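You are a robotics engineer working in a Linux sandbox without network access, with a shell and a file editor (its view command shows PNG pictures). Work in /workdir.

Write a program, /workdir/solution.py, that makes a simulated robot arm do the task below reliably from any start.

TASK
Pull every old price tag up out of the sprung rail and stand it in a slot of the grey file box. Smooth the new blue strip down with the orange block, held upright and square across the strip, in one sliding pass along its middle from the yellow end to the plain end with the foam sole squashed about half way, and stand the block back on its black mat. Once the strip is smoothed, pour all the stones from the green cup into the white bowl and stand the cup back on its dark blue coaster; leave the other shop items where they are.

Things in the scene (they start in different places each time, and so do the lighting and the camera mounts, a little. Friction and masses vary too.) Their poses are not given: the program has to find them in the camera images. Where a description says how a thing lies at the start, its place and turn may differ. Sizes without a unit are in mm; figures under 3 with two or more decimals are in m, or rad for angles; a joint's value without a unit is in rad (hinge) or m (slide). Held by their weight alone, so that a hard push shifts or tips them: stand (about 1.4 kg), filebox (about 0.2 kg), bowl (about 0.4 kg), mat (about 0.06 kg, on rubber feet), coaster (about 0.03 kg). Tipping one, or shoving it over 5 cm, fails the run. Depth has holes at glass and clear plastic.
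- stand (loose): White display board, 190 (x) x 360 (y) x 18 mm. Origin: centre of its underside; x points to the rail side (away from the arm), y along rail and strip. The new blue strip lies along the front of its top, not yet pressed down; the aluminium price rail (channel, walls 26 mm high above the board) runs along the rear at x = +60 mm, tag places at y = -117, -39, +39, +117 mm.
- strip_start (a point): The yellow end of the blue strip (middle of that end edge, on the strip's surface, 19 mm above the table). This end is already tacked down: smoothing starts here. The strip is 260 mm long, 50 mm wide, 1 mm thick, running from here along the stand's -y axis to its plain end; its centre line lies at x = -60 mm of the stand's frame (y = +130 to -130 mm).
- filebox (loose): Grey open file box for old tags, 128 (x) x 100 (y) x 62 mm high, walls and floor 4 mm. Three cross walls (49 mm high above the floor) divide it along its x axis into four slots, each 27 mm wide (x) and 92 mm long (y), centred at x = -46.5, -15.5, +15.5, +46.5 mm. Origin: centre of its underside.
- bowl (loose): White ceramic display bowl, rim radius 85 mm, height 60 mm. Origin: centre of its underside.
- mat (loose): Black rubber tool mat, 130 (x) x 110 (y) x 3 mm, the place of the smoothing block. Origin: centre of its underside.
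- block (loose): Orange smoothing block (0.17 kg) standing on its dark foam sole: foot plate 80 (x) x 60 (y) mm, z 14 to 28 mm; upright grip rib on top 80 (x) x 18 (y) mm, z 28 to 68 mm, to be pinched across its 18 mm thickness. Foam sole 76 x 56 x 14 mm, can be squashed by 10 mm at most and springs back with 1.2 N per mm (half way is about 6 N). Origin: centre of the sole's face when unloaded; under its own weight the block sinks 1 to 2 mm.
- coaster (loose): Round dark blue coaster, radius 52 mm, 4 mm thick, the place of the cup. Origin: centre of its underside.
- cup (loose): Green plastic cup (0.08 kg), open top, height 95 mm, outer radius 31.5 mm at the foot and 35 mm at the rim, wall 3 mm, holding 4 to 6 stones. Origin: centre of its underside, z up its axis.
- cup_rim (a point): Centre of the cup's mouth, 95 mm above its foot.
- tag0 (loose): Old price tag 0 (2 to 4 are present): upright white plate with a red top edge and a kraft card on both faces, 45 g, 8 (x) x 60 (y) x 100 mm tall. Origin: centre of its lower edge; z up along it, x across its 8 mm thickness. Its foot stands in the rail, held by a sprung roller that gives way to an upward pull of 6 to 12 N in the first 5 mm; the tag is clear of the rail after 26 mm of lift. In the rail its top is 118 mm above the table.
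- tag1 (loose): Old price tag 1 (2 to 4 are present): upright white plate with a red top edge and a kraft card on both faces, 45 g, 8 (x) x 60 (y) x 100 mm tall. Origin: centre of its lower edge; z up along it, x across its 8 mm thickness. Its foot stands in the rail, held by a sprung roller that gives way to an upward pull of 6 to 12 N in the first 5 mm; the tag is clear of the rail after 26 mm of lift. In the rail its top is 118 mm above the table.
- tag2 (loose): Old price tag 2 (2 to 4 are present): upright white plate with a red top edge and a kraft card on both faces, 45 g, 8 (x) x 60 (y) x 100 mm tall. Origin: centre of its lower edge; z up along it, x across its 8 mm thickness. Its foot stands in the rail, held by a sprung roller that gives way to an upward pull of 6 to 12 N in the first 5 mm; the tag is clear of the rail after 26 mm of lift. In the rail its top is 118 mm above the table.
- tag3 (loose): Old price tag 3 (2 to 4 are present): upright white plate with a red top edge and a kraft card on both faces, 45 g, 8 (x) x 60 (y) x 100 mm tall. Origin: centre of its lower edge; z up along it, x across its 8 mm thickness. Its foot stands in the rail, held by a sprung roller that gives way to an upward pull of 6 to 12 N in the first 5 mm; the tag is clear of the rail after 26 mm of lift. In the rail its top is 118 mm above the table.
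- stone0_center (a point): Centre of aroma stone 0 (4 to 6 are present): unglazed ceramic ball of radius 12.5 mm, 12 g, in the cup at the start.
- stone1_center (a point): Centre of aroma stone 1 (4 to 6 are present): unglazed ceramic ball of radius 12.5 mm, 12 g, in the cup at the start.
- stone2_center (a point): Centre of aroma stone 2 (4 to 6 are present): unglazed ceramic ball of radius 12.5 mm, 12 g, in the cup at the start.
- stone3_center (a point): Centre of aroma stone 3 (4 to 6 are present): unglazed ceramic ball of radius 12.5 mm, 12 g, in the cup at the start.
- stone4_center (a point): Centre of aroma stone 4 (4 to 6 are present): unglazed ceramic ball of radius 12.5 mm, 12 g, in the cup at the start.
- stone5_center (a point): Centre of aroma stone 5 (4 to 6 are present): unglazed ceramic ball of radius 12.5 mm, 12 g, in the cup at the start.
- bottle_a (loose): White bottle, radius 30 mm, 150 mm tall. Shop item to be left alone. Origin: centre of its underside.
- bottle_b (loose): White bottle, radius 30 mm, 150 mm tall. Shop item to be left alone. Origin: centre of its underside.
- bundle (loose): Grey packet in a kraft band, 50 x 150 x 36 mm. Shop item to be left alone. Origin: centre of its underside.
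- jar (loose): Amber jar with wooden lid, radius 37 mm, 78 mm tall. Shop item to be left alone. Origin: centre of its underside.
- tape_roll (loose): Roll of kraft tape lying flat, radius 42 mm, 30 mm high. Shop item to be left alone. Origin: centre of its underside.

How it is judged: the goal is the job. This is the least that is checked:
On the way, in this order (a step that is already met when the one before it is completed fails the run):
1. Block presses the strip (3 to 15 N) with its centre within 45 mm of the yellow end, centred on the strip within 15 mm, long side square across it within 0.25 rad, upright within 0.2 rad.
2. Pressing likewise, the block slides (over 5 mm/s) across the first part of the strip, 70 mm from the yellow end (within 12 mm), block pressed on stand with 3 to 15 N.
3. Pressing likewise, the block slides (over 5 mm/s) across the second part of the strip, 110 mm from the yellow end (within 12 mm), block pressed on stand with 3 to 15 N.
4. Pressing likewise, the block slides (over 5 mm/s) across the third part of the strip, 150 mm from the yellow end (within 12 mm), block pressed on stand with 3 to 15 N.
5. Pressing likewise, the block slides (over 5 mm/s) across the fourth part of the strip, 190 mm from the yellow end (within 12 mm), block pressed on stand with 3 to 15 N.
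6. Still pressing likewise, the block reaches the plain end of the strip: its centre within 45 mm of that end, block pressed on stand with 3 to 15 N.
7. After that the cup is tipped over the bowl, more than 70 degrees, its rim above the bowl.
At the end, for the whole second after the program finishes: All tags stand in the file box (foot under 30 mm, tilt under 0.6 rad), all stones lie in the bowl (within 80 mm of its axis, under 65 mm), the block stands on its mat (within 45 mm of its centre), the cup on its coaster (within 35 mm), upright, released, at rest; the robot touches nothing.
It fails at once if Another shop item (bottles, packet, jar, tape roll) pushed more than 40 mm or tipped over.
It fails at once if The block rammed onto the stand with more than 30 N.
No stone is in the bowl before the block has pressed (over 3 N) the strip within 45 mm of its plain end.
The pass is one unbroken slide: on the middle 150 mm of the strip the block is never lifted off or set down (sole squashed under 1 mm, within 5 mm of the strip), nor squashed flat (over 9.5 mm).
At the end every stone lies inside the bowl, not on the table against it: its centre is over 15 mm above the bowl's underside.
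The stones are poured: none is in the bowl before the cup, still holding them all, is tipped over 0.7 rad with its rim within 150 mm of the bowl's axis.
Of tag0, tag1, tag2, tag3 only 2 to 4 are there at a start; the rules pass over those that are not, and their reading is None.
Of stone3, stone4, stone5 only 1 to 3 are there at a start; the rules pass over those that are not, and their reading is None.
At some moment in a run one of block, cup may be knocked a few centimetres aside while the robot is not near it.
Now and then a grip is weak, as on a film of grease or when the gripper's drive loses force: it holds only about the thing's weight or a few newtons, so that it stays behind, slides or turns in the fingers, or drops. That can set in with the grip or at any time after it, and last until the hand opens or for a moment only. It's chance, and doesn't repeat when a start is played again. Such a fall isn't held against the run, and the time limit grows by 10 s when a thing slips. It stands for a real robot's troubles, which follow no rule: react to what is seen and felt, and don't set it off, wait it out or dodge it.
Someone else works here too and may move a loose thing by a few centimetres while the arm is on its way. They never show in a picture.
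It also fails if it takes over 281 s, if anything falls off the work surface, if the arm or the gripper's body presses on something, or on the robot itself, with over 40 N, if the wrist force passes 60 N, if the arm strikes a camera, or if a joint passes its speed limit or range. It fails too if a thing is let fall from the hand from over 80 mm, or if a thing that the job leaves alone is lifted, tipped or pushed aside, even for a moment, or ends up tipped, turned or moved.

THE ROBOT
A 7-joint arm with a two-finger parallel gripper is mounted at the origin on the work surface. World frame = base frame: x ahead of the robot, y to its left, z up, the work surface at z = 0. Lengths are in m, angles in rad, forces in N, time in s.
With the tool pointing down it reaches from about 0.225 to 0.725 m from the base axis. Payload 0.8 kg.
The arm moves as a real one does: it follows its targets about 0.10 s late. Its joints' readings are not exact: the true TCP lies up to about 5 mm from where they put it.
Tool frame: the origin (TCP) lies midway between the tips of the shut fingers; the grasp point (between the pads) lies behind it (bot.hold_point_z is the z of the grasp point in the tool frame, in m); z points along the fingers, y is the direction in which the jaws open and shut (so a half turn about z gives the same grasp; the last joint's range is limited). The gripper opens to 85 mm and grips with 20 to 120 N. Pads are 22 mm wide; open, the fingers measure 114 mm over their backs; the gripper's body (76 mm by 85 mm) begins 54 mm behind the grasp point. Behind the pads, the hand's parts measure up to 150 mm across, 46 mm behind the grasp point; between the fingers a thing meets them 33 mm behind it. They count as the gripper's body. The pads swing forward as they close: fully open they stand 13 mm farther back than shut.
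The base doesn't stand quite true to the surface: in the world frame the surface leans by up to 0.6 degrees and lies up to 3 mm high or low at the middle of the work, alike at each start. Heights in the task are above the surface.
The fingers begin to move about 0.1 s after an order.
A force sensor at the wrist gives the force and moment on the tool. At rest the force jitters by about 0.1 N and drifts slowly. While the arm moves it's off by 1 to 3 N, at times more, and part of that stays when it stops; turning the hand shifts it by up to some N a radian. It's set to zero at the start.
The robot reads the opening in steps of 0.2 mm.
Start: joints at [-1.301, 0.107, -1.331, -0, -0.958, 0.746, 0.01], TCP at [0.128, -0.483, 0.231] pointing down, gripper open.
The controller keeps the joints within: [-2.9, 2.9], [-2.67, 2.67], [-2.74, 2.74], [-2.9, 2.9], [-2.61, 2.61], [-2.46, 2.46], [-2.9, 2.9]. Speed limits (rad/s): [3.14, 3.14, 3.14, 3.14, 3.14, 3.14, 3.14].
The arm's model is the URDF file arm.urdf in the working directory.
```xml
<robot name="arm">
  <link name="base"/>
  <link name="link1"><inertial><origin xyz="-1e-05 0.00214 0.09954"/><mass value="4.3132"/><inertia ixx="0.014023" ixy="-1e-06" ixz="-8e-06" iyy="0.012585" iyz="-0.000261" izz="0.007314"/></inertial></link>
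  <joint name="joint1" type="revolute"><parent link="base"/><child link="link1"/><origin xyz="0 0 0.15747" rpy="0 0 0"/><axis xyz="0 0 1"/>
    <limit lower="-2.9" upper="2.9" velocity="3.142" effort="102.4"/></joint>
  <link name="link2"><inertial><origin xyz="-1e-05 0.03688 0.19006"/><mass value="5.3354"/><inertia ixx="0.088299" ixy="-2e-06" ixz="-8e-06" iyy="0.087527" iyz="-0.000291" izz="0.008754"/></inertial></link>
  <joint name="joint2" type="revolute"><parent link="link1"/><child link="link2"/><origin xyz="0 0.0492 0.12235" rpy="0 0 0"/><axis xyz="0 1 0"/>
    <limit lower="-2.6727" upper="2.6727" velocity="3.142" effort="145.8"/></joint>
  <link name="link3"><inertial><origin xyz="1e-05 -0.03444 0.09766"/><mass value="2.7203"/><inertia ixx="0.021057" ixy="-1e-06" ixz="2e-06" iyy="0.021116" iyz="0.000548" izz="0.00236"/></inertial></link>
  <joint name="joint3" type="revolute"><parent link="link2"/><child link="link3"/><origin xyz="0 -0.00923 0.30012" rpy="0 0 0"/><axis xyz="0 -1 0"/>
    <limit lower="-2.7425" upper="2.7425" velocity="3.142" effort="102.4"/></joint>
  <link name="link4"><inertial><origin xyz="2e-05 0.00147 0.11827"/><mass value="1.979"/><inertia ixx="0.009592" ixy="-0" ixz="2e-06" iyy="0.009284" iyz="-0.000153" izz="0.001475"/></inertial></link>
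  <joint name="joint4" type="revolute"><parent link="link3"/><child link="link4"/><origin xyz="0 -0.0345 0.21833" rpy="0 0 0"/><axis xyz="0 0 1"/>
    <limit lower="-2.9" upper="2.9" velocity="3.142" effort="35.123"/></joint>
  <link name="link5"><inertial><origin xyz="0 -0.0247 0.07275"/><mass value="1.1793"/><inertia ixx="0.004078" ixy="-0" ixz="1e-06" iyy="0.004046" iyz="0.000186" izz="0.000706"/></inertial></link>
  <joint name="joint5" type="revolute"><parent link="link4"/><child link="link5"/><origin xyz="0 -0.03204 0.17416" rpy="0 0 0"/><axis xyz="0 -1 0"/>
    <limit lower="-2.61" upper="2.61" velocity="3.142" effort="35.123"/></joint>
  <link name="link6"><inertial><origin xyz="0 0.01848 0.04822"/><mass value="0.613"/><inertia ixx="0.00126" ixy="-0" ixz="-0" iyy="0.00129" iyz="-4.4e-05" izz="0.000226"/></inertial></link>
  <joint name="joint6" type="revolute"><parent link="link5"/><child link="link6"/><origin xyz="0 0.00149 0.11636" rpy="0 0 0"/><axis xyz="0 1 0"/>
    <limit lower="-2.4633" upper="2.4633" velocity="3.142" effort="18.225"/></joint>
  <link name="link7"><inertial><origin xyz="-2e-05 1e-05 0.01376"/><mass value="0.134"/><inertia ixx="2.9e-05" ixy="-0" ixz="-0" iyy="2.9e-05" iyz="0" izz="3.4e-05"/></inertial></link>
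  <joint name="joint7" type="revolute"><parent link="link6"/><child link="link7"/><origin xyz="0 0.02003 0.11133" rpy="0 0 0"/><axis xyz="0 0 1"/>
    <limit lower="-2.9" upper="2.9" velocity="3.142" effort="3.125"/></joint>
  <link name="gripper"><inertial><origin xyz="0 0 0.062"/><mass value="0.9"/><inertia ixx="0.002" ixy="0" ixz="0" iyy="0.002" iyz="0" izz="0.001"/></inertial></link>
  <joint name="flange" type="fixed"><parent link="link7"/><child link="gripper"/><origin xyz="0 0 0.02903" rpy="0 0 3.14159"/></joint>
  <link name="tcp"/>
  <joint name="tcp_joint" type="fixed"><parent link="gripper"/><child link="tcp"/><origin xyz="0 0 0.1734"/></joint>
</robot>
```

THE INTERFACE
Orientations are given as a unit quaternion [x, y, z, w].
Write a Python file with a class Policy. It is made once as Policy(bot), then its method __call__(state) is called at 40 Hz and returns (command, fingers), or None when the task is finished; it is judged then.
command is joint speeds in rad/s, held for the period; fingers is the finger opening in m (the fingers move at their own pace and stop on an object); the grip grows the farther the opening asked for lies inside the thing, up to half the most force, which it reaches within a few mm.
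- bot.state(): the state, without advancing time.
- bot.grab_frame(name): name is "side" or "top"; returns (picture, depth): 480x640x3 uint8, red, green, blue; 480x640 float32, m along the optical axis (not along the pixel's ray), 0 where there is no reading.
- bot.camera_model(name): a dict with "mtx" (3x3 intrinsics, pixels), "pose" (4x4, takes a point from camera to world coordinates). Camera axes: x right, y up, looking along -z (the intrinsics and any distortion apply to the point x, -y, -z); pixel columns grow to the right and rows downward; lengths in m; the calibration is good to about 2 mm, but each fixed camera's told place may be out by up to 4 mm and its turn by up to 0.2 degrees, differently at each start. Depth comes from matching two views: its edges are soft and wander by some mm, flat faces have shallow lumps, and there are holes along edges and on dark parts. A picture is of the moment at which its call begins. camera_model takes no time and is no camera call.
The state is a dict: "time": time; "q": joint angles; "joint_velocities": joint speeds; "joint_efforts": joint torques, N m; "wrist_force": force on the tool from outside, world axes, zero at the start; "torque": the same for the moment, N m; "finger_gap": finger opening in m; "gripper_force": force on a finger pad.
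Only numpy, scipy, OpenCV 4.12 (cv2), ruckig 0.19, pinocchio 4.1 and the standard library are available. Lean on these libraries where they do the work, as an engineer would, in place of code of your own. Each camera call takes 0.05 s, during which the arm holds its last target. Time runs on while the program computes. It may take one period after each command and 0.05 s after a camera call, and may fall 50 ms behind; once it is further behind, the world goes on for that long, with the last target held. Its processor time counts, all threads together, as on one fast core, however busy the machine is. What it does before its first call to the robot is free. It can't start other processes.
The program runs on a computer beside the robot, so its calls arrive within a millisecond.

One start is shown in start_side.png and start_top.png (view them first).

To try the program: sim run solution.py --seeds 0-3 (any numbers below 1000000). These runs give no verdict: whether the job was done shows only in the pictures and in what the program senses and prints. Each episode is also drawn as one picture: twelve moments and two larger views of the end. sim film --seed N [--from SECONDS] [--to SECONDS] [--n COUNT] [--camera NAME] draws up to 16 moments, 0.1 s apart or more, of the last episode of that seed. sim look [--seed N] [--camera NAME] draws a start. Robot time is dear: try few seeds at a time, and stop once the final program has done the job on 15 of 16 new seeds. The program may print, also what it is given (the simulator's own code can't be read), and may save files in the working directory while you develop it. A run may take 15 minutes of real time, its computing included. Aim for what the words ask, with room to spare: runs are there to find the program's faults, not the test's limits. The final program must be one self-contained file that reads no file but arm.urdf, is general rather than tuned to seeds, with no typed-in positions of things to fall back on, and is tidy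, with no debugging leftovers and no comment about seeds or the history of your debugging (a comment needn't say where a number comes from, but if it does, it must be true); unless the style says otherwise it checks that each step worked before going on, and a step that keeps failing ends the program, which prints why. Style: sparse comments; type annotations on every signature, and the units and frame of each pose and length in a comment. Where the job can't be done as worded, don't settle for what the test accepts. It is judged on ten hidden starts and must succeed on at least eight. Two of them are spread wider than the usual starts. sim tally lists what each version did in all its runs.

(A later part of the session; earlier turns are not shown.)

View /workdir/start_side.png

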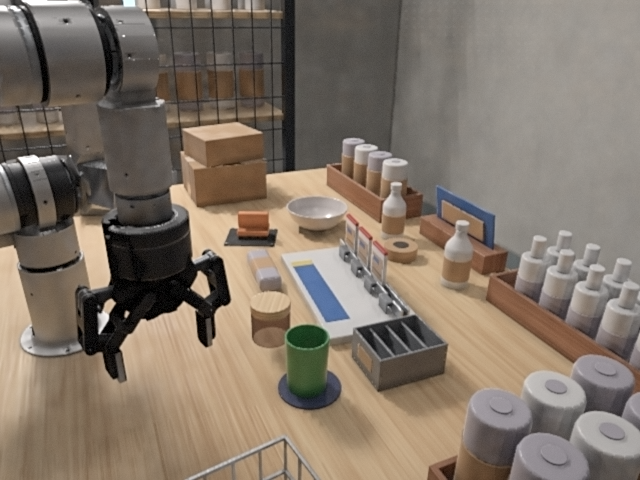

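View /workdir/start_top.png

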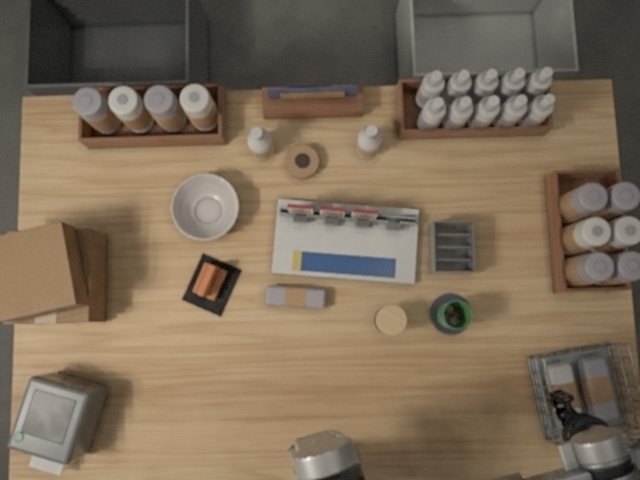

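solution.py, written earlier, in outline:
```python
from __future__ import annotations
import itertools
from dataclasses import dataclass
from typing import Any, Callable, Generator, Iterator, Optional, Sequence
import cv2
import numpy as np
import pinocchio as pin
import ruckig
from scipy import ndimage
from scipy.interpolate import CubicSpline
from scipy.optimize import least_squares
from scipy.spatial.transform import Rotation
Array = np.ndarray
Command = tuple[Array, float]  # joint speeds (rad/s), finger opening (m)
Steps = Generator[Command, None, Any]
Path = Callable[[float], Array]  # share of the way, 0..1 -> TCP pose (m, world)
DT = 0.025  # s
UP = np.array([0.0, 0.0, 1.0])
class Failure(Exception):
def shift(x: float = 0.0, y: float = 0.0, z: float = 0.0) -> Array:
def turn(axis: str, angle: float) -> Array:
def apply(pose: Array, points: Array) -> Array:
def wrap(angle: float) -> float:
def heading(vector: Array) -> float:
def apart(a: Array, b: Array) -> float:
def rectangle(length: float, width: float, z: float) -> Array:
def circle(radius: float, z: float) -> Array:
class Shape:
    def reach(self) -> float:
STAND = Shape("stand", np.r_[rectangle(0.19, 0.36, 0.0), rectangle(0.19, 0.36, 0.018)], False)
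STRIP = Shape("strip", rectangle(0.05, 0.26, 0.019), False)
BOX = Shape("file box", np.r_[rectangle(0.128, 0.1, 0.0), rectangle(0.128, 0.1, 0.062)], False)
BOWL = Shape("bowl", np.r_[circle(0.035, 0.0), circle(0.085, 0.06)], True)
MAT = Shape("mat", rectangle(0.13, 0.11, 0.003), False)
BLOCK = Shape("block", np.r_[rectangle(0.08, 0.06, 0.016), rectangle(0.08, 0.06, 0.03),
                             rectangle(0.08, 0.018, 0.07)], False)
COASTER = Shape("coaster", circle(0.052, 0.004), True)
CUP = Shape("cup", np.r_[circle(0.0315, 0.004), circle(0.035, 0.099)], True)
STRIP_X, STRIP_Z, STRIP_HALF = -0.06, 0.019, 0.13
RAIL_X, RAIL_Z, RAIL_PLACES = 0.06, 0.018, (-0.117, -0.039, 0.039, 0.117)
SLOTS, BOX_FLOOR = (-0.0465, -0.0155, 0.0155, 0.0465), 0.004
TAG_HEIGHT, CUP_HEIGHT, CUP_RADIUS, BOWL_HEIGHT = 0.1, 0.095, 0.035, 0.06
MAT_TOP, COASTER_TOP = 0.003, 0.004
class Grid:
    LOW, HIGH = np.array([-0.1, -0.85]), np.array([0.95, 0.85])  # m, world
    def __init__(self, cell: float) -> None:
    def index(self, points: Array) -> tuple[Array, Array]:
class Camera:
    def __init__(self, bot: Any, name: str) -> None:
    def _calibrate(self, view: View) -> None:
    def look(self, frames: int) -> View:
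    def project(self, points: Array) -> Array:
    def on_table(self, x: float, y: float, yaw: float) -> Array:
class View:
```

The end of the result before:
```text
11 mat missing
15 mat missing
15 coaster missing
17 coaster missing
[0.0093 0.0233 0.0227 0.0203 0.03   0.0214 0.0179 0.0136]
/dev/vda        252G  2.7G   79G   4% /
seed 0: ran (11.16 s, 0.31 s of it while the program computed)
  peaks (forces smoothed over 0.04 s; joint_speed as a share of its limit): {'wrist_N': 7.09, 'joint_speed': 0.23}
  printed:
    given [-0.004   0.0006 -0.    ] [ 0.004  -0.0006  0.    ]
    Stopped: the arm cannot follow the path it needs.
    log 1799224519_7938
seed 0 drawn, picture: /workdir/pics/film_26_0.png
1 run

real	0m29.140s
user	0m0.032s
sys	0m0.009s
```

```bash
cd /workdir; cat > lg.py <<'E'
import sys,pickle,glob,numpy as np
from solution import *
np.set_printoptions(precision=4,suppress=True,linewidth=200)
def L(k): return pickle.load(open(glob.glob(f'logs/*{k}*.pk')[0],'rb'))
if __name__=='__main__':
    d=L(sys.argv[1]);a=Arm();t0,t1=float(sys.argv[2]),float(sys.argv[3]);n=int(sys.argv[4])
    for st,q,f,b,names in [r for r in d['log'] if t0<=r[0]['time']<=t1][::n]:
        p=a.tcp(q)[:3,3].copy();m=a.tcp(st['q'])[:3,3]
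        print(f"{st['time']:.2f}",(p*1000).round(1),((m-p)*1000).round(1),st['wrist_force'].round(1),f"{f*1000:.0f} {st['finger_gap']*1000:.1f} {st['gripper_force']:.0f}",'/'.join(x for x in names[2:] if x not in('tick','follow')), *( [q.round(2),st['torque'].round(2)] if len(sys.argv)>5 else []))
E
python3 lg.py 7938 0 12 5 q
```

View /workdir/pics/film_26_0.png

```text
0.40 [ 128.4 -481.4  226.3] [ 0.1 -0.   0.1] [ 0.  -0.1  0.1] 85 85.4 0 wait [-1.3   0.12 -1.33  0.   -0.96  0.75  0.01] [-0.01 -0.01  0.  ]
0.53 [ 128.4 -481.4  226.3] [ 0.1 -0.1  0.1] [ 0.  -0.2 -0.3] 85 85.0 0 wait [-1.3   0.12 -1.33  0.   -0.96  0.75  0.01] [-0.01 -0.01  0.  ]
0.90 [ 128.4 -481.4  226.3] [ 0.1 -0.1  0.1] [ 0.1 -0.2  0. ] 85 85.0 0 find/look/wait [-1.3   0.12 -1.33  0.   -0.96  0.75  0.01] [-0.02 -0.01 -0.  ]
1.34 [ 129.4 -481.3  226.2] [-0.9 -0.1  0.2] [ 0.1 -0.1 -0.1] 36 85.0 0 pull_tag/travel [-1.3   0.12 -1.33  0.   -0.96  0.75  0.01] [-0.01 -0.01 -0.  ]
1.47 [ 139.1 -481.1  225.1] [-9.4 -0.7  1.4] [-0.6 -0.1 -0.3] 36 72.8 0 pull_tag/travel [-1.28  0.12 -1.33  0.   -0.94  0.76 -0.01] [-0.    0.06 -0.  ]
1.59 [ 160.8 -479.9  222.7] [-19.9  -2.8   5.5] [-1.3  1.   0.6] 36 54.9 0 pull_tag/travel [-1.24  0.13 -1.33  0.   -0.91  0.78 -0.06] [-0.01  0.05  0.  ]
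1.72 [ 194.9 -475.9  219. ] [-31.   -5.5   8.6] [-0.2  2.   0.1] 36 36.7 0 pull_tag/travel [-1.17  0.15 -1.32 -0.   -0.88  0.8  -0.12] [-0.01  0.05 -0.  ]
1.84 [ 238.  -467.6  214.2] [-39.2  -9.2   8.8] [ 0.1 -0.4 -0.5] 36 35.9 0 pull_tag/travel [-1.09  0.18 -1.3  -0.   -0.86  0.81 -0.21] [-0.02  0.06  0.01]
1.97 [ 282.  -455.   209.4] [-39.7 -13.    8.8] [ 1.7 -2.3 -0.5] 36 35.9 0 pull_tag/travel [-1.    0.21 -1.28 -0.   -0.84  0.81 -0.3 ] [-0.01  0.    0.  ]
2.09 [ 325.5 -438.2  204.6] [-39.1 -16.6   8.5] [-0.1  0.   0.1] 36 35.9 0 pull_tag/travel [-0.92  0.25 -1.25 -0.   -0.83  0.82 -0.39] [-0.03  0.01  0.01]
2.22 [ 368.1 -417.2  199.8] [-38.1 -20.3   8.3] [-2.5 -2.   1.1] 36 35.9 0 pull_tag/travel [-0.84  0.28 -1.23 -0.   -0.82  0.82 -0.47] [-0.02  0.01  0.01]
2.34 [ 409.5 -392.2  194.9] [-36.9 -24.    8.2] [0.3 1.3 0.2] 36 35.9 0 pull_tag/travel [-0.75  0.31 -1.2  -0.01 -0.81  0.82 -0.56] [-0.02  0.    0.01]
2.47 [ 449.2 -363.1  190.1] [-35.2 -27.6   8. ] [-0.7  0.2  0.3] 36 35.9 0 pull_tag/travel [-0.67  0.35 -1.17 -0.01 -0.81  0.83 -0.65] [-0.02  0.01  0.01]
2.59 [ 486.9 -330.   185.3] [-33.3 -31.1   7.8] [-2.5 -1.5  0.5] 36 35.9 0 pull_tag/travel [-0.58  0.38 -1.14 -0.01 -0.8   0.83 -0.74] [-0.02 -0.   -0.01]
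2.72 [ 522.1 -293.2  180.4] [-31.  -34.5   7.7] [ 0.7  2.1 -2.6] 36 35.9 0 pull_tag/travel [-0.5   0.42 -1.1  -0.01 -0.79  0.84 -0.83] [-0.02  0.01  0.01]
2.84 [ 554.5 -252.7  175.6] [-28.4 -37.7   7.5] [-0.9 -1.3  0.7] 36 35.9 0 pull_tag/travel [-0.42  0.46 -1.07 -0.01 -0.78  0.84 -0.92] [-0.02  0.01  0.01]
2.97 [ 583.8 -208.8  170.8] [-25.5 -40.7   7.3] [ 0.7 -0.2  1.6] 36 35.9 0 pull_tag/travel [-0.33  0.49 -1.03 -0.01 -0.77  0.85 -1.01] [-0.03 -0.    0.  ]
3.09 [ 609.5 -161.8  165.9] [-22.3 -43.5   7.1] [0.3 2.4 1.1] 36 35.9 0 pull_tag/travel [-0.25  0.53 -1.   -0.01 -0.76  0.85 -1.09] [-0.03  0.01  0.02]
3.22 [ 631.3 -111.9  161.1] [-18.7 -46.1   6.9] [-1.6 -3.9  1.2] 36 35.9 0 pull_tag/travel [-0.16  0.57 -0.96 -0.01 -0.75  0.86 -1.18] [-0.04 -0.    0.01]
3.34 [648.4 -61.6 156.5] [-14.4 -46.2   6.6] [ 0.4 -3.6 -1.2] 36 35.9 0 pull_tag/travel [-0.08  0.6  -0.92 -0.01 -0.74  0.87 -1.27] [-0.03  0.    0.01]
3.47 [658.8 -21.7 152.9] [ -8.3 -35.8   5.1] [ 0.2 -0.9 -0.1] 36 35.9 0 pull_tag/travel [-0.02  0.63 -0.89 -0.01 -0.74  0.88 -1.33] [ 0.04 -0.02  0.01]
3.59 [664.    3.7 150.7] [ -4.  -21.6   3.4] [-1.   0.3 -0. ] 36 35.9 0 pull_tag/travel [ 0.02  0.65 -0.87 -0.01 -0.73  0.89 -1.38] [ 0.05 -0.02  0.01]
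3.72 [665.8  13.9 149.8] [-1.  -7.2  2.2] [-0.8 -0.8 -0.1] 36 35.9 0 pull_tag/travel [ 0.03  0.66 -0.87 -0.01 -0.73  0.89 -1.39] [ 0.05 -0.01  0.01]
3.84 [665.9  14.6 149.7] [1.  0.2 3.3] [ 0.1 -0.4  0.2] 36 35.9 0 pull_tag/travel/line [ 0.03  0.66 -0.86 -0.01 -0.73  0.89 -1.39] [0.03 0.01 0.01]
3.97 [665.9  14.6 145.7] [ 2.3 -1.2  8.8] [-0.3 -1.5  0.2] 36 35.9 0 pull_tag/travel/line [ 0.03  0.66 -0.87 -0.01 -0.73  0.88 -1.39] [-0.04  0.    0.01]
4.09 [665.9  14.6 138. ] [ 3.5 -0.5 14.5] [-0.1 -1.4  0.7] 36 35.9 0 pull_tag/travel/line [ 0.03  0.66 -0.88 -0.01 -0.73  0.87 -1.39] [0.   0.   0.01]
4.22 [665.9  14.6 136.7] [ 2.7 -0.9  9.1] [-0.3 -2.2  0.3] 36 35.9 0 pull_tag/moved/wait [ 0.03  0.66 -0.89 -0.01 -0.73  0.87 -1.39] [-0.03  0.02  0.01]
4.54 [665.9  14.6 136.7] [ 2.5 -0.8  6.4] [-0.4 -0.9 -0.5] 36 35.9 0 pull_tag/touch/wait [ 0.03  0.66 -0.89 -0.01 -0.73  0.87 -1.39] [-0.02  0.04  0.01]
4.67 [665.9  14.6 136.7] [ 3.1 -0.9  7.4] [-0.3 -1.6  0.1] 36 35.9 0 pull_tag/touch/feel [ 0.03  0.66 -0.89 -0.01 -0.73  0.87 -1.39] [-0.02  0.    0.01]
4.79 [665.9  14.6 135.4] [ 2.6 -0.5  7.9] [-0.6 -1.3 -0.4] 36 35.9 0 pull_tag/touch/line [ 0.03  0.66 -0.89 -0.01 -0.73  0.87 -1.39] [-0.02  0.03  0.  ]
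4.92 [665.9  14.6 126.7] [ 3.7 -0.4 16.2] [-0.2 -1.3  1.1] 36 35.9 0 pull_tag/touch/line [ 0.03  0.67 -0.9  -0.01 -0.72  0.85 -1.39] [-0.03  0.03  0.01]
5.04 [665.9  14.5 116.7] [ 3.1 -0.3 16.4] [-0.6 -1.8 -0.5] 36 35.9 0 pull_tag/touch/line [ 0.03  0.67 -0.91 -0.01 -0.72  0.84 -1.39] [-0.03  0.01  0.01]
5.17 [665.9  14.5 106.7] [ 2.  -0.3 14.4] [-1.1 -2.7 -1.5] 36 35.9 0 pull_tag/touch/line [ 0.03  0.68 -0.93 -0.01 -0.71  0.82 -1.39] [-0.02  0.02  0.02]
5.29 [665.9  14.4  96.7] [ 2.9 -0.1 15.4] [ 0.2 -2.  -0.3] 36 35.9 0 pull_tag/touch/line [ 0.03  0.68 -0.94 -0.01 -0.71  0.81 -1.39] [-0.02  0.01  0.01]
5.42 [665.9  14.4  88. ] [ 2.9 -0.1 14.2] [-0.7 -0.6 -1. ] 36 35.9 0 pull_tag/touch/line [ 0.03  0.69 -0.95 -0.01 -0.7   0.79 -1.39] [-0.02  0.02  0.01]
5.54 [665.9  14.3  86.7] [ 2.1 -0.1  6.8] [-0.5 -1.   0.2] 36 35.9 0 pull_tag/touch/wait [ 0.03  0.69 -0.95 -0.01 -0.7   0.79 -1.39] [-0.03  0.02  0.  ]
5.67 [665.9  14.3  86.7] [ 2.8 -0.1  6.1] [ 0.1 -1.1  0.5] 36 35.9 0 pull_tag/touch/wait [ 0.03  0.69 -0.95 -0.01 -0.7   0.79 -1.39] [-0.02  0.01  0.02]
5.79 [665.9  14.3  86.7] [ 3.1 -0.1  6.1] [-0.3 -1.8  0.3] 36 35.9 0 pull_tag/moved/wait [ 0.03  0.69 -0.95 -0.01 -0.7   0.79 -1.39] [-0.02  0.01  0.01]
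6.12 [665.9  14.3  86.7] [ 3.  -0.1  5.9] [-0.6 -1.  -0.2] 36 35.9 0 pull_tag/centre_on_tag/feel [ 0.03  0.69 -0.95 -0.01 -0.7   0.79 -1.39] [-0.02  0.02  0.01]
6.24 [665.9  14.3  86.7] [ 3.3 -0.1  6.4] [-0.6 -1.3  0.3] 30 35.9 0 pull_tag/centre_on_tag/step_to [ 0.03  0.69 -0.95 -0.01 -0.7   0.79 -1.39] [-0.02  0.01  0.02]
6.37 [665.9  14.3  86.7] [ 3.1 -0.1  6.1] [-0.6 -1.4 -0.2] 27 33.7 0 pull_tag/centre_on_tag/step_to [ 0.03  0.69 -0.95 -0.01 -0.7   0.79 -1.39] [-0.02  0.02  0.01]
6.49 [665.9  14.3  86.7] [ 3.2 -0.1  6.2] [-0.8 -1.1 -0.3] 24 27.1 0 pull_tag/centre_on_tag/step_to [ 0.03  0.69 -0.95 -0.01 -0.7   0.79 -1.39] [-0.03  0.02  0.02]
6.62 [665.9  14.4  86.7] [ 3.2 -0.1  6.2] [-0.5 -1.1  0.1] 21 23.9 0 pull_tag/centre_on_tag/step_to [ 0.03  0.69 -0.95 -0.01 -0.7   0.79 -1.39] [-0.02  0.02  0.02]
6.74 [666.   14.3  86.7] [ 3.1 -0.1  6.1] [-0.4 -1.2  0.1] 17 20.7 0 pull_tag/centre_on_tag/step_to [ 0.03  0.69 -0.95 -0.01 -0.7   0.79 -1.39] [-0.02  0.01  0.01]
6.87 [666.   14.3  86.7] [ 3.2 -0.2  6.3] [-0.3 -1.1  0.5] 14 17.7 0 pull_tag/centre_on_tag/step_to [ 0.03  0.69 -0.95 -0.01 -0.7   0.79 -1.39] [-0.02  0.01  0.01]
6.99 [666.   14.3  86.7] [ 3.  -0.3  6. ] [-0.4 -1.2  0.1] 11 14.5 0 pull_tag/centre_on_tag/step_to [ 0.03  0.69 -0.95 -0.01 -0.7   0.79 -1.39] [-0.02  0.02  0.01]
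7.12 [666.   14.3  86.7] [ 3.  -0.3  6.2] [-0.7 -1.   0.2] 8 11.5 0 pull_tag/centre_on_tag/step_to [ 0.03  0.69 -0.95 -0.01 -0.7   0.79 -1.39] [-0.01  0.04  0.01]
7.24 [665.6  14.4  86.7] [ 1.6 -0.2  6.2] [-2.5 -0.2 -0.4] 8 8.5 7 pull_tag/centre_on_tag/step_to [ 0.03  0.69 -0.95 -0.01 -0.7   0.79 -1.39] [0.11 0.51 0.02]
7.37 [664.5  14.6  86.7] [ 1.7 -0.3  6. ] [-2.7 -0.2  2.6] 8 7.7 14 pull_tag/centre_on_tag/step_to [ 0.03  0.69 -0.96 -0.01 -0.71  0.79 -1.39] [0.21 0.64 0.05]
7.49 [663.4  14.7  86.7] [ 2.7 -0.4  6. ] [-2.8 -0.4  2.6] 8 7.7 14 pull_tag/centre_on_tag/step_to [ 0.03  0.68 -0.96 -0.01 -0.71  0.79 -1.39] [0.15 0.65 0.05]
7.62 [662.5  14.9  86.7] [ 3.4 -0.5  6. ] [-2.4 -0.5  1.6] 8 7.7 14 pull_tag/centre_on_tag/step_to [ 0.03  0.68 -0.97 -0.01 -0.71  0.78 -1.39] [0.12 0.54 0.05]
7.74 [661.9  14.9  86.7] [ 3.8 -0.6  6. ] [-1.8 -0.2  0.7] 0 7.7 13 pull_tag/grip [ 0.03  0.68 -0.97 -0.01 -0.71  0.78 -1.39] [0.16 0.39 0.05]
7.87 [661.9  14.9  86.7] [ 3.7 -0.9  6.3] [-0.9 -0.3  0. ] 0 7.0 60 pull_tag/grip [ 0.03  0.68 -0.97 -0.01 -0.71  0.78 -1.39] [0.12 0.36 0.07]
7.99 [661.9  14.9  86.7] [ 3.6 -1.1  6.1] [-1.3 -1.1 -0.5] 0 7.0 60 pull_tag/line [ 0.03  0.68 -0.97 -0.01 -0.71  0.78 -1.39] [0.02 0.23 0.04]
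8.12 [661.9  15.   89. ] [ 3.6 -1.   3.8] [-0.9 -1.2 -0.5] 0 7.0 60 pull_tag/line [ 0.03  0.68 -0.97 -0.01 -0.71  0.79 -1.39] [-0.03  0.15  0.03]
8.24 [661.9  15.   92.2] [ 3.4 -0.9  2.1] [-0.1 -1.3 -1.5] 0 7.0 60 pull_tag/line [ 0.03  0.67 -0.96 -0.01 -0.71  0.79 -1.39] [-0.07 -0.18  0.02]
8.37 [661.9  15.   95.3] [ 3.1 -0.9  0. ] [ 1.7 -2.2 -7.4] 0 7.0 59 pull_tag/line [ 0.03  0.67 -0.96 -0.01 -0.71  0.8  -1.39] [-0.12 -0.56  0.05]
8.49 [661.9  15.   98.4] [ 2.1 -0.9  2.3] [-0.6 -1.2 -2.2] 0 7.0 59 pull_tag/line [ 0.03  0.67 -0.96 -0.01 -0.71  0.8  -1.39] [-0.08 -0.09 -0.01]
8.62 [661.9  15.  101.4] [ 2.1 -0.8  4.5] [-0.9 -2.2 -2.9] 0 7.0 59 pull_tag/line [ 0.03  0.67 -0.95 -0.01 -0.72  0.8  -1.39] [-0.13  0.11 -0.02]
8.74 [661.9  15.  101.9] [ 2.2 -0.8  6.5] [-0.9 -1.6  0.3] 0 7.0 60 pull_tag/line [ 0.03  0.67 -0.95 -0.01 -0.72  0.8  -1.39] [-0.13  0.29 -0.03]
8.87 [661.9  15.  107.7] [ 2.4 -0.6  2.5] [-2.1 -1.4  0.7] 0 7.0 60 pull_tag/line [ 0.03  0.66 -0.94 -0.01 -0.72  0.81 -1.39] [-0.12  0.43 -0.02]
8.99 [661.9  15.1 117.7] [ 2.4 -0.2 -3.7] [-1.2 -2.1 -0.3] 0 7.0 60 pull_tag/line [ 0.03  0.66 -0.93 -0.01 -0.72  0.83 -1.39] [0.   0.15 0.  ]
9.12 [661.9  15.1 127.5] [ 4.7 -0.1 -1.2] [-0.4 -1.9  0.5] 0 7.0 60 pull_tag/line [ 0.03  0.65 -0.92 -0.01 -0.73  0.84 -1.39] [-0.02 -0.04  0.01]
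9.24 [661.9  15.2 131.7] [ 4.1 -0.1  4.5] [-0.4 -1.  -0.5] 0 7.0 60 pull_tag/line [ 0.03  0.65 -0.91 -0.01 -0.73  0.85 -1.39] [-0.02  0.03  0.02]
9.37 [661.9  15.2 131.7] [ 3.8 -0.3  7.7] [-0.1 -1.2 -0. ] 0 7.0 60 file_tag/find/look/wait [ 0.03  0.65 -0.91 -0.01 -0.73  0.85 -1.39] [-0.03  0.01  0.  ]
```

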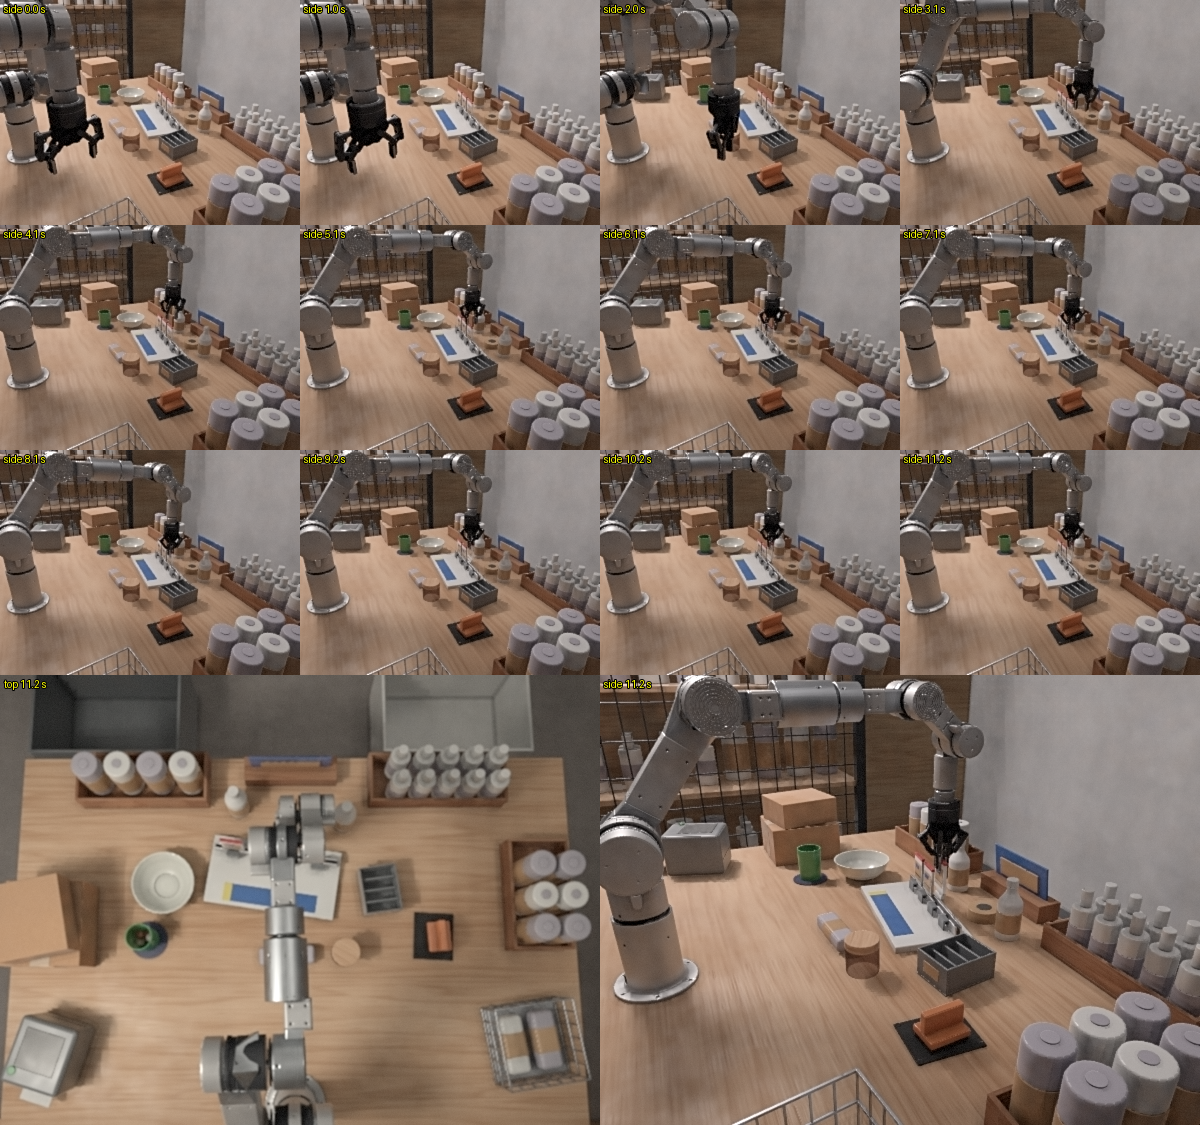

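```bash
cd /workdir; cat > q1.py <<'E'
from lg import *
d=L('7938')
for st,q,f,b,n in d['log'][::12]: print(round(st['time'],3),((st['q']-q)*1000).round(1),st['joint_efforts'].round(1))
F=np.array([r[0]['wrist_force'] for r in d['log'] if 6.1<r[0]['time']<7.1]);print(F.T.round(2))
class Bot:
    def __init__(s,d): s.d=d;s.it={n:[f[3] for f in d['frames'] if f[1]==n] for n in('top','side')}
    def camera_model(s,n): return s.d[n+'_m']
    def grab_frame(s,n): return s.it[n].pop(0)
b=Bot(d);c=Camera(b,'top');b.it['top']=b.it['top'][-3:];v=c.look(3);a=Arm();m=a.pixels(d['log'][-1][1],c)
im=d['frames'][-3][3][0].copy();im[m]//=2
h=cv2.applyColorMap(np.clip(np.nan_to_num(v.height)/.5*255,0,255).astype('u1'),cv2.COLORMAP_TURBO);h[m]//=2
cv2.imwrite('m.png',np.hstack([im[...,::-1],h]))
E
python3 q1.py
```

View /workdir/m.png

```text
0.4 [ 0.2  0.   0.2  0.1  0.  -0.  -0. ] [  0.1 -25.4  24.4  -0.8   1.9   0.1   0. ]
0.95 [ 0.1 -0.   0.1  0.   0.1 -0.   0. ] [  0.1 -25.4  24.4  -0.8   1.9   0.1  -0. ]
1.567 [-35.1 -11.6   0.9   0.1 -22.8 -16.3  33.8] [  4.5 -22.6  22.   -1.2   2.7   0.5  -0.1]
1.867 [-77.  -36.3 -18.2   0.4 -17.9 -10.1  78.4] [  3.5 -22.8  25.2  -1.2   2.4   0.4  -0.1]
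2.167 [-77.3 -38.6 -25.6   1.   -7.2  -3.   81.5] [  1.9 -26.3  25.1  -1.4   2.5   0.5  -0.1]
2.467 [-77.1 -38.5 -28.5   0.8  -5.4  -3.1  81.7] [  2.  -29.   25.1  -1.4   2.5   0.5  -0.1]
2.767 [-76.9 -38.3 -31.2   0.5  -5.2  -4.7  82. ] [  2.1 -31.5  25.2  -1.5   2.5   0.5  -0.1]
3.067 [-76.8 -38.5 -34.1   0.2  -5.5  -6.8  82.1] [  2.2 -34.   25.3  -1.5   2.6   0.5  -0.1]
3.367 [-71.  -36.5 -35.   -0.4  -5.5  -8.8  76.5] [  1.4 -36.8  25.2  -1.2   2.6   0.5  -0.1]
3.667 [-19.2 -13.8 -13.3  -0.3  -0.5  -3.7  26.5] [ -2.7 -40.2  24.7  -0.9   2.6   0.5  -0.1]
3.967 [-1.2 -8.1  6.7 -1.2  2.3  6.9  0.2] [ -0.  -43.5  21.8  -1.3   2.6  -0.1  -0.1]
4.267 [-0.5 -9.2  1.1 -0.7  2.4  2.3 -0.2] [  0.2 -40.8  21.1  -1.5   2.9  -0.4  -0.1]
4.767 [-0.2 -9.4  1.1 -1.2  3.4  1.5 -0.2] [  1.4 -39.6  19.5  -1.4   2.4  -0.5  -0. ]
5.067 [  0.3 -14.4  12.9  -1.2  -0.8  14.1  -0.2] [  1.5 -38.8  19.3  -1.4   2.8  -0.5   0. ]
5.367 [  0.4 -15.1  11.4  -1.3  -1.   13.   -0.3] [  1.  -38.5  18.9  -1.5   2.6  -0.4   0. ]
5.667 [ 0.4 -8.7 -0.1 -1.3  3.4  0.6 -0.2] [  0.5 -41.4  20.3  -1.5   2.6  -0.4   0. ]
6.167 [ 0.5 -9.   0.2 -1.2  4.   0.1 -0.1] [ -0.3 -41.8  20.4  -1.5   2.   -0.3   0.1]
6.467 [ 0.5 -8.9  0.2 -1.3  4.1  0.1 -0. ] [ -0.9 -41.8  20.3  -1.5   1.7  -0.2   0. ]
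6.767 [ 0.4 -8.7 -0.3 -1.2  3.8  0.2 -0. ] [ -1.4 -41.5  20.5  -1.5   1.4  -0.1   0.1]
7.067 [ 0.2 -8.8 -0.3 -1.3  3.7  0.1 -0.1] [ -1.1 -41.5  20.6  -1.5   1.4  -0.    0.1]
7.367 [-0.1 -5.3  4.9 -0.6  1.9  6.8 -1.1] [ -0.7 -44.5  18.8  -1.6   2.4  -1.4   0.1]
7.667 [-0.7 -6.1  3.4 -0.7  4.4  2.3 -0.5] [  0.6 -44.7  19.4  -2.    2.   -1.1   0.1]
7.967 [-0.7 -8.7 -0.1 -2.   4.3 -0.7  0.1] [  1.5 -45.5  19.7  -1.6   1.7  -0.7   0.1]
8.267 [-0.2 -6.7 -6.3 -2.3  6.5 -7.3 -0.1] [  1.6 -46.1  25.7  -1.1   1.2   0.7   0. ]
8.567 [ 0.  -8.6 -3.4 -2.4  3.7 -1.7  1.1] [  1.7 -44.6  25.2  -0.5   1.8   0.2  -0. ]
8.867 [ 0.3 -7.4 -6.  -2.2  5.  -5.   0.5] [  1.5 -45.3  25.8  -0.    2.   -0.1  -0.1]
9.167 [  0.2  -6.7  -9.7  -1.3   8.9 -12.7  -0.3] [  1.5 -43.4  24.3  -0.3   1.3   0.4  -0.1]
9.467 [ 0.3 -9.4 -0.1 -1.2  3.2  0.2 -0.3] [  1.3 -41.9  24.   -0.3   1.6   0.3   0. ]
[[-0.59 -0.74 -0.62 -0.27 -0.29 -0.63 -0.89 -0.83 -0.61 -0.61 -0.61 -0.33 -0.59 -0.35 -0.6  -0.77 -0.96 -0.7  -0.69 -0.59 -0.47 -0.21 -0.1   0.07 -0.1  -0.39 -0.49 -0.51 -0.41 -0.27 -0.32 -0.34
  -0.6  -0.43 -0.5  -0.4  -0.58 -0.51 -0.54 -0.66]
 [-1.02 -1.08 -1.35 -1.33 -1.58 -1.29 -1.5  -1.59 -1.3  -1.26 -1.38 -1.27 -1.08 -1.13 -1.34 -1.14 -1.57 -1.45 -1.47 -1.34 -1.11 -1.33 -1.23 -1.1  -1.36 -1.22 -1.27 -1.18 -1.22 -1.3  -1.13 -1.23
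  -1.13 -1.03 -1.19 -1.17 -1.17 -1.15 -1.2  -1.01]
 [-0.2   0.06  0.48  0.32  0.42  0.25 -0.04 -0.04 -0.19 -0.12 -0.2   0.02  0.02  0.21  0.24 -0.33 -0.24 -0.14 -0.26 -0.37  0.05  0.29  0.21  0.38  0.38  0.12 -0.23 -0.22 -0.19  0.2   0.45  0.52
   0.31  0.25  0.11  0.13 -0.09 -0.05  0.07  0.12]]
```

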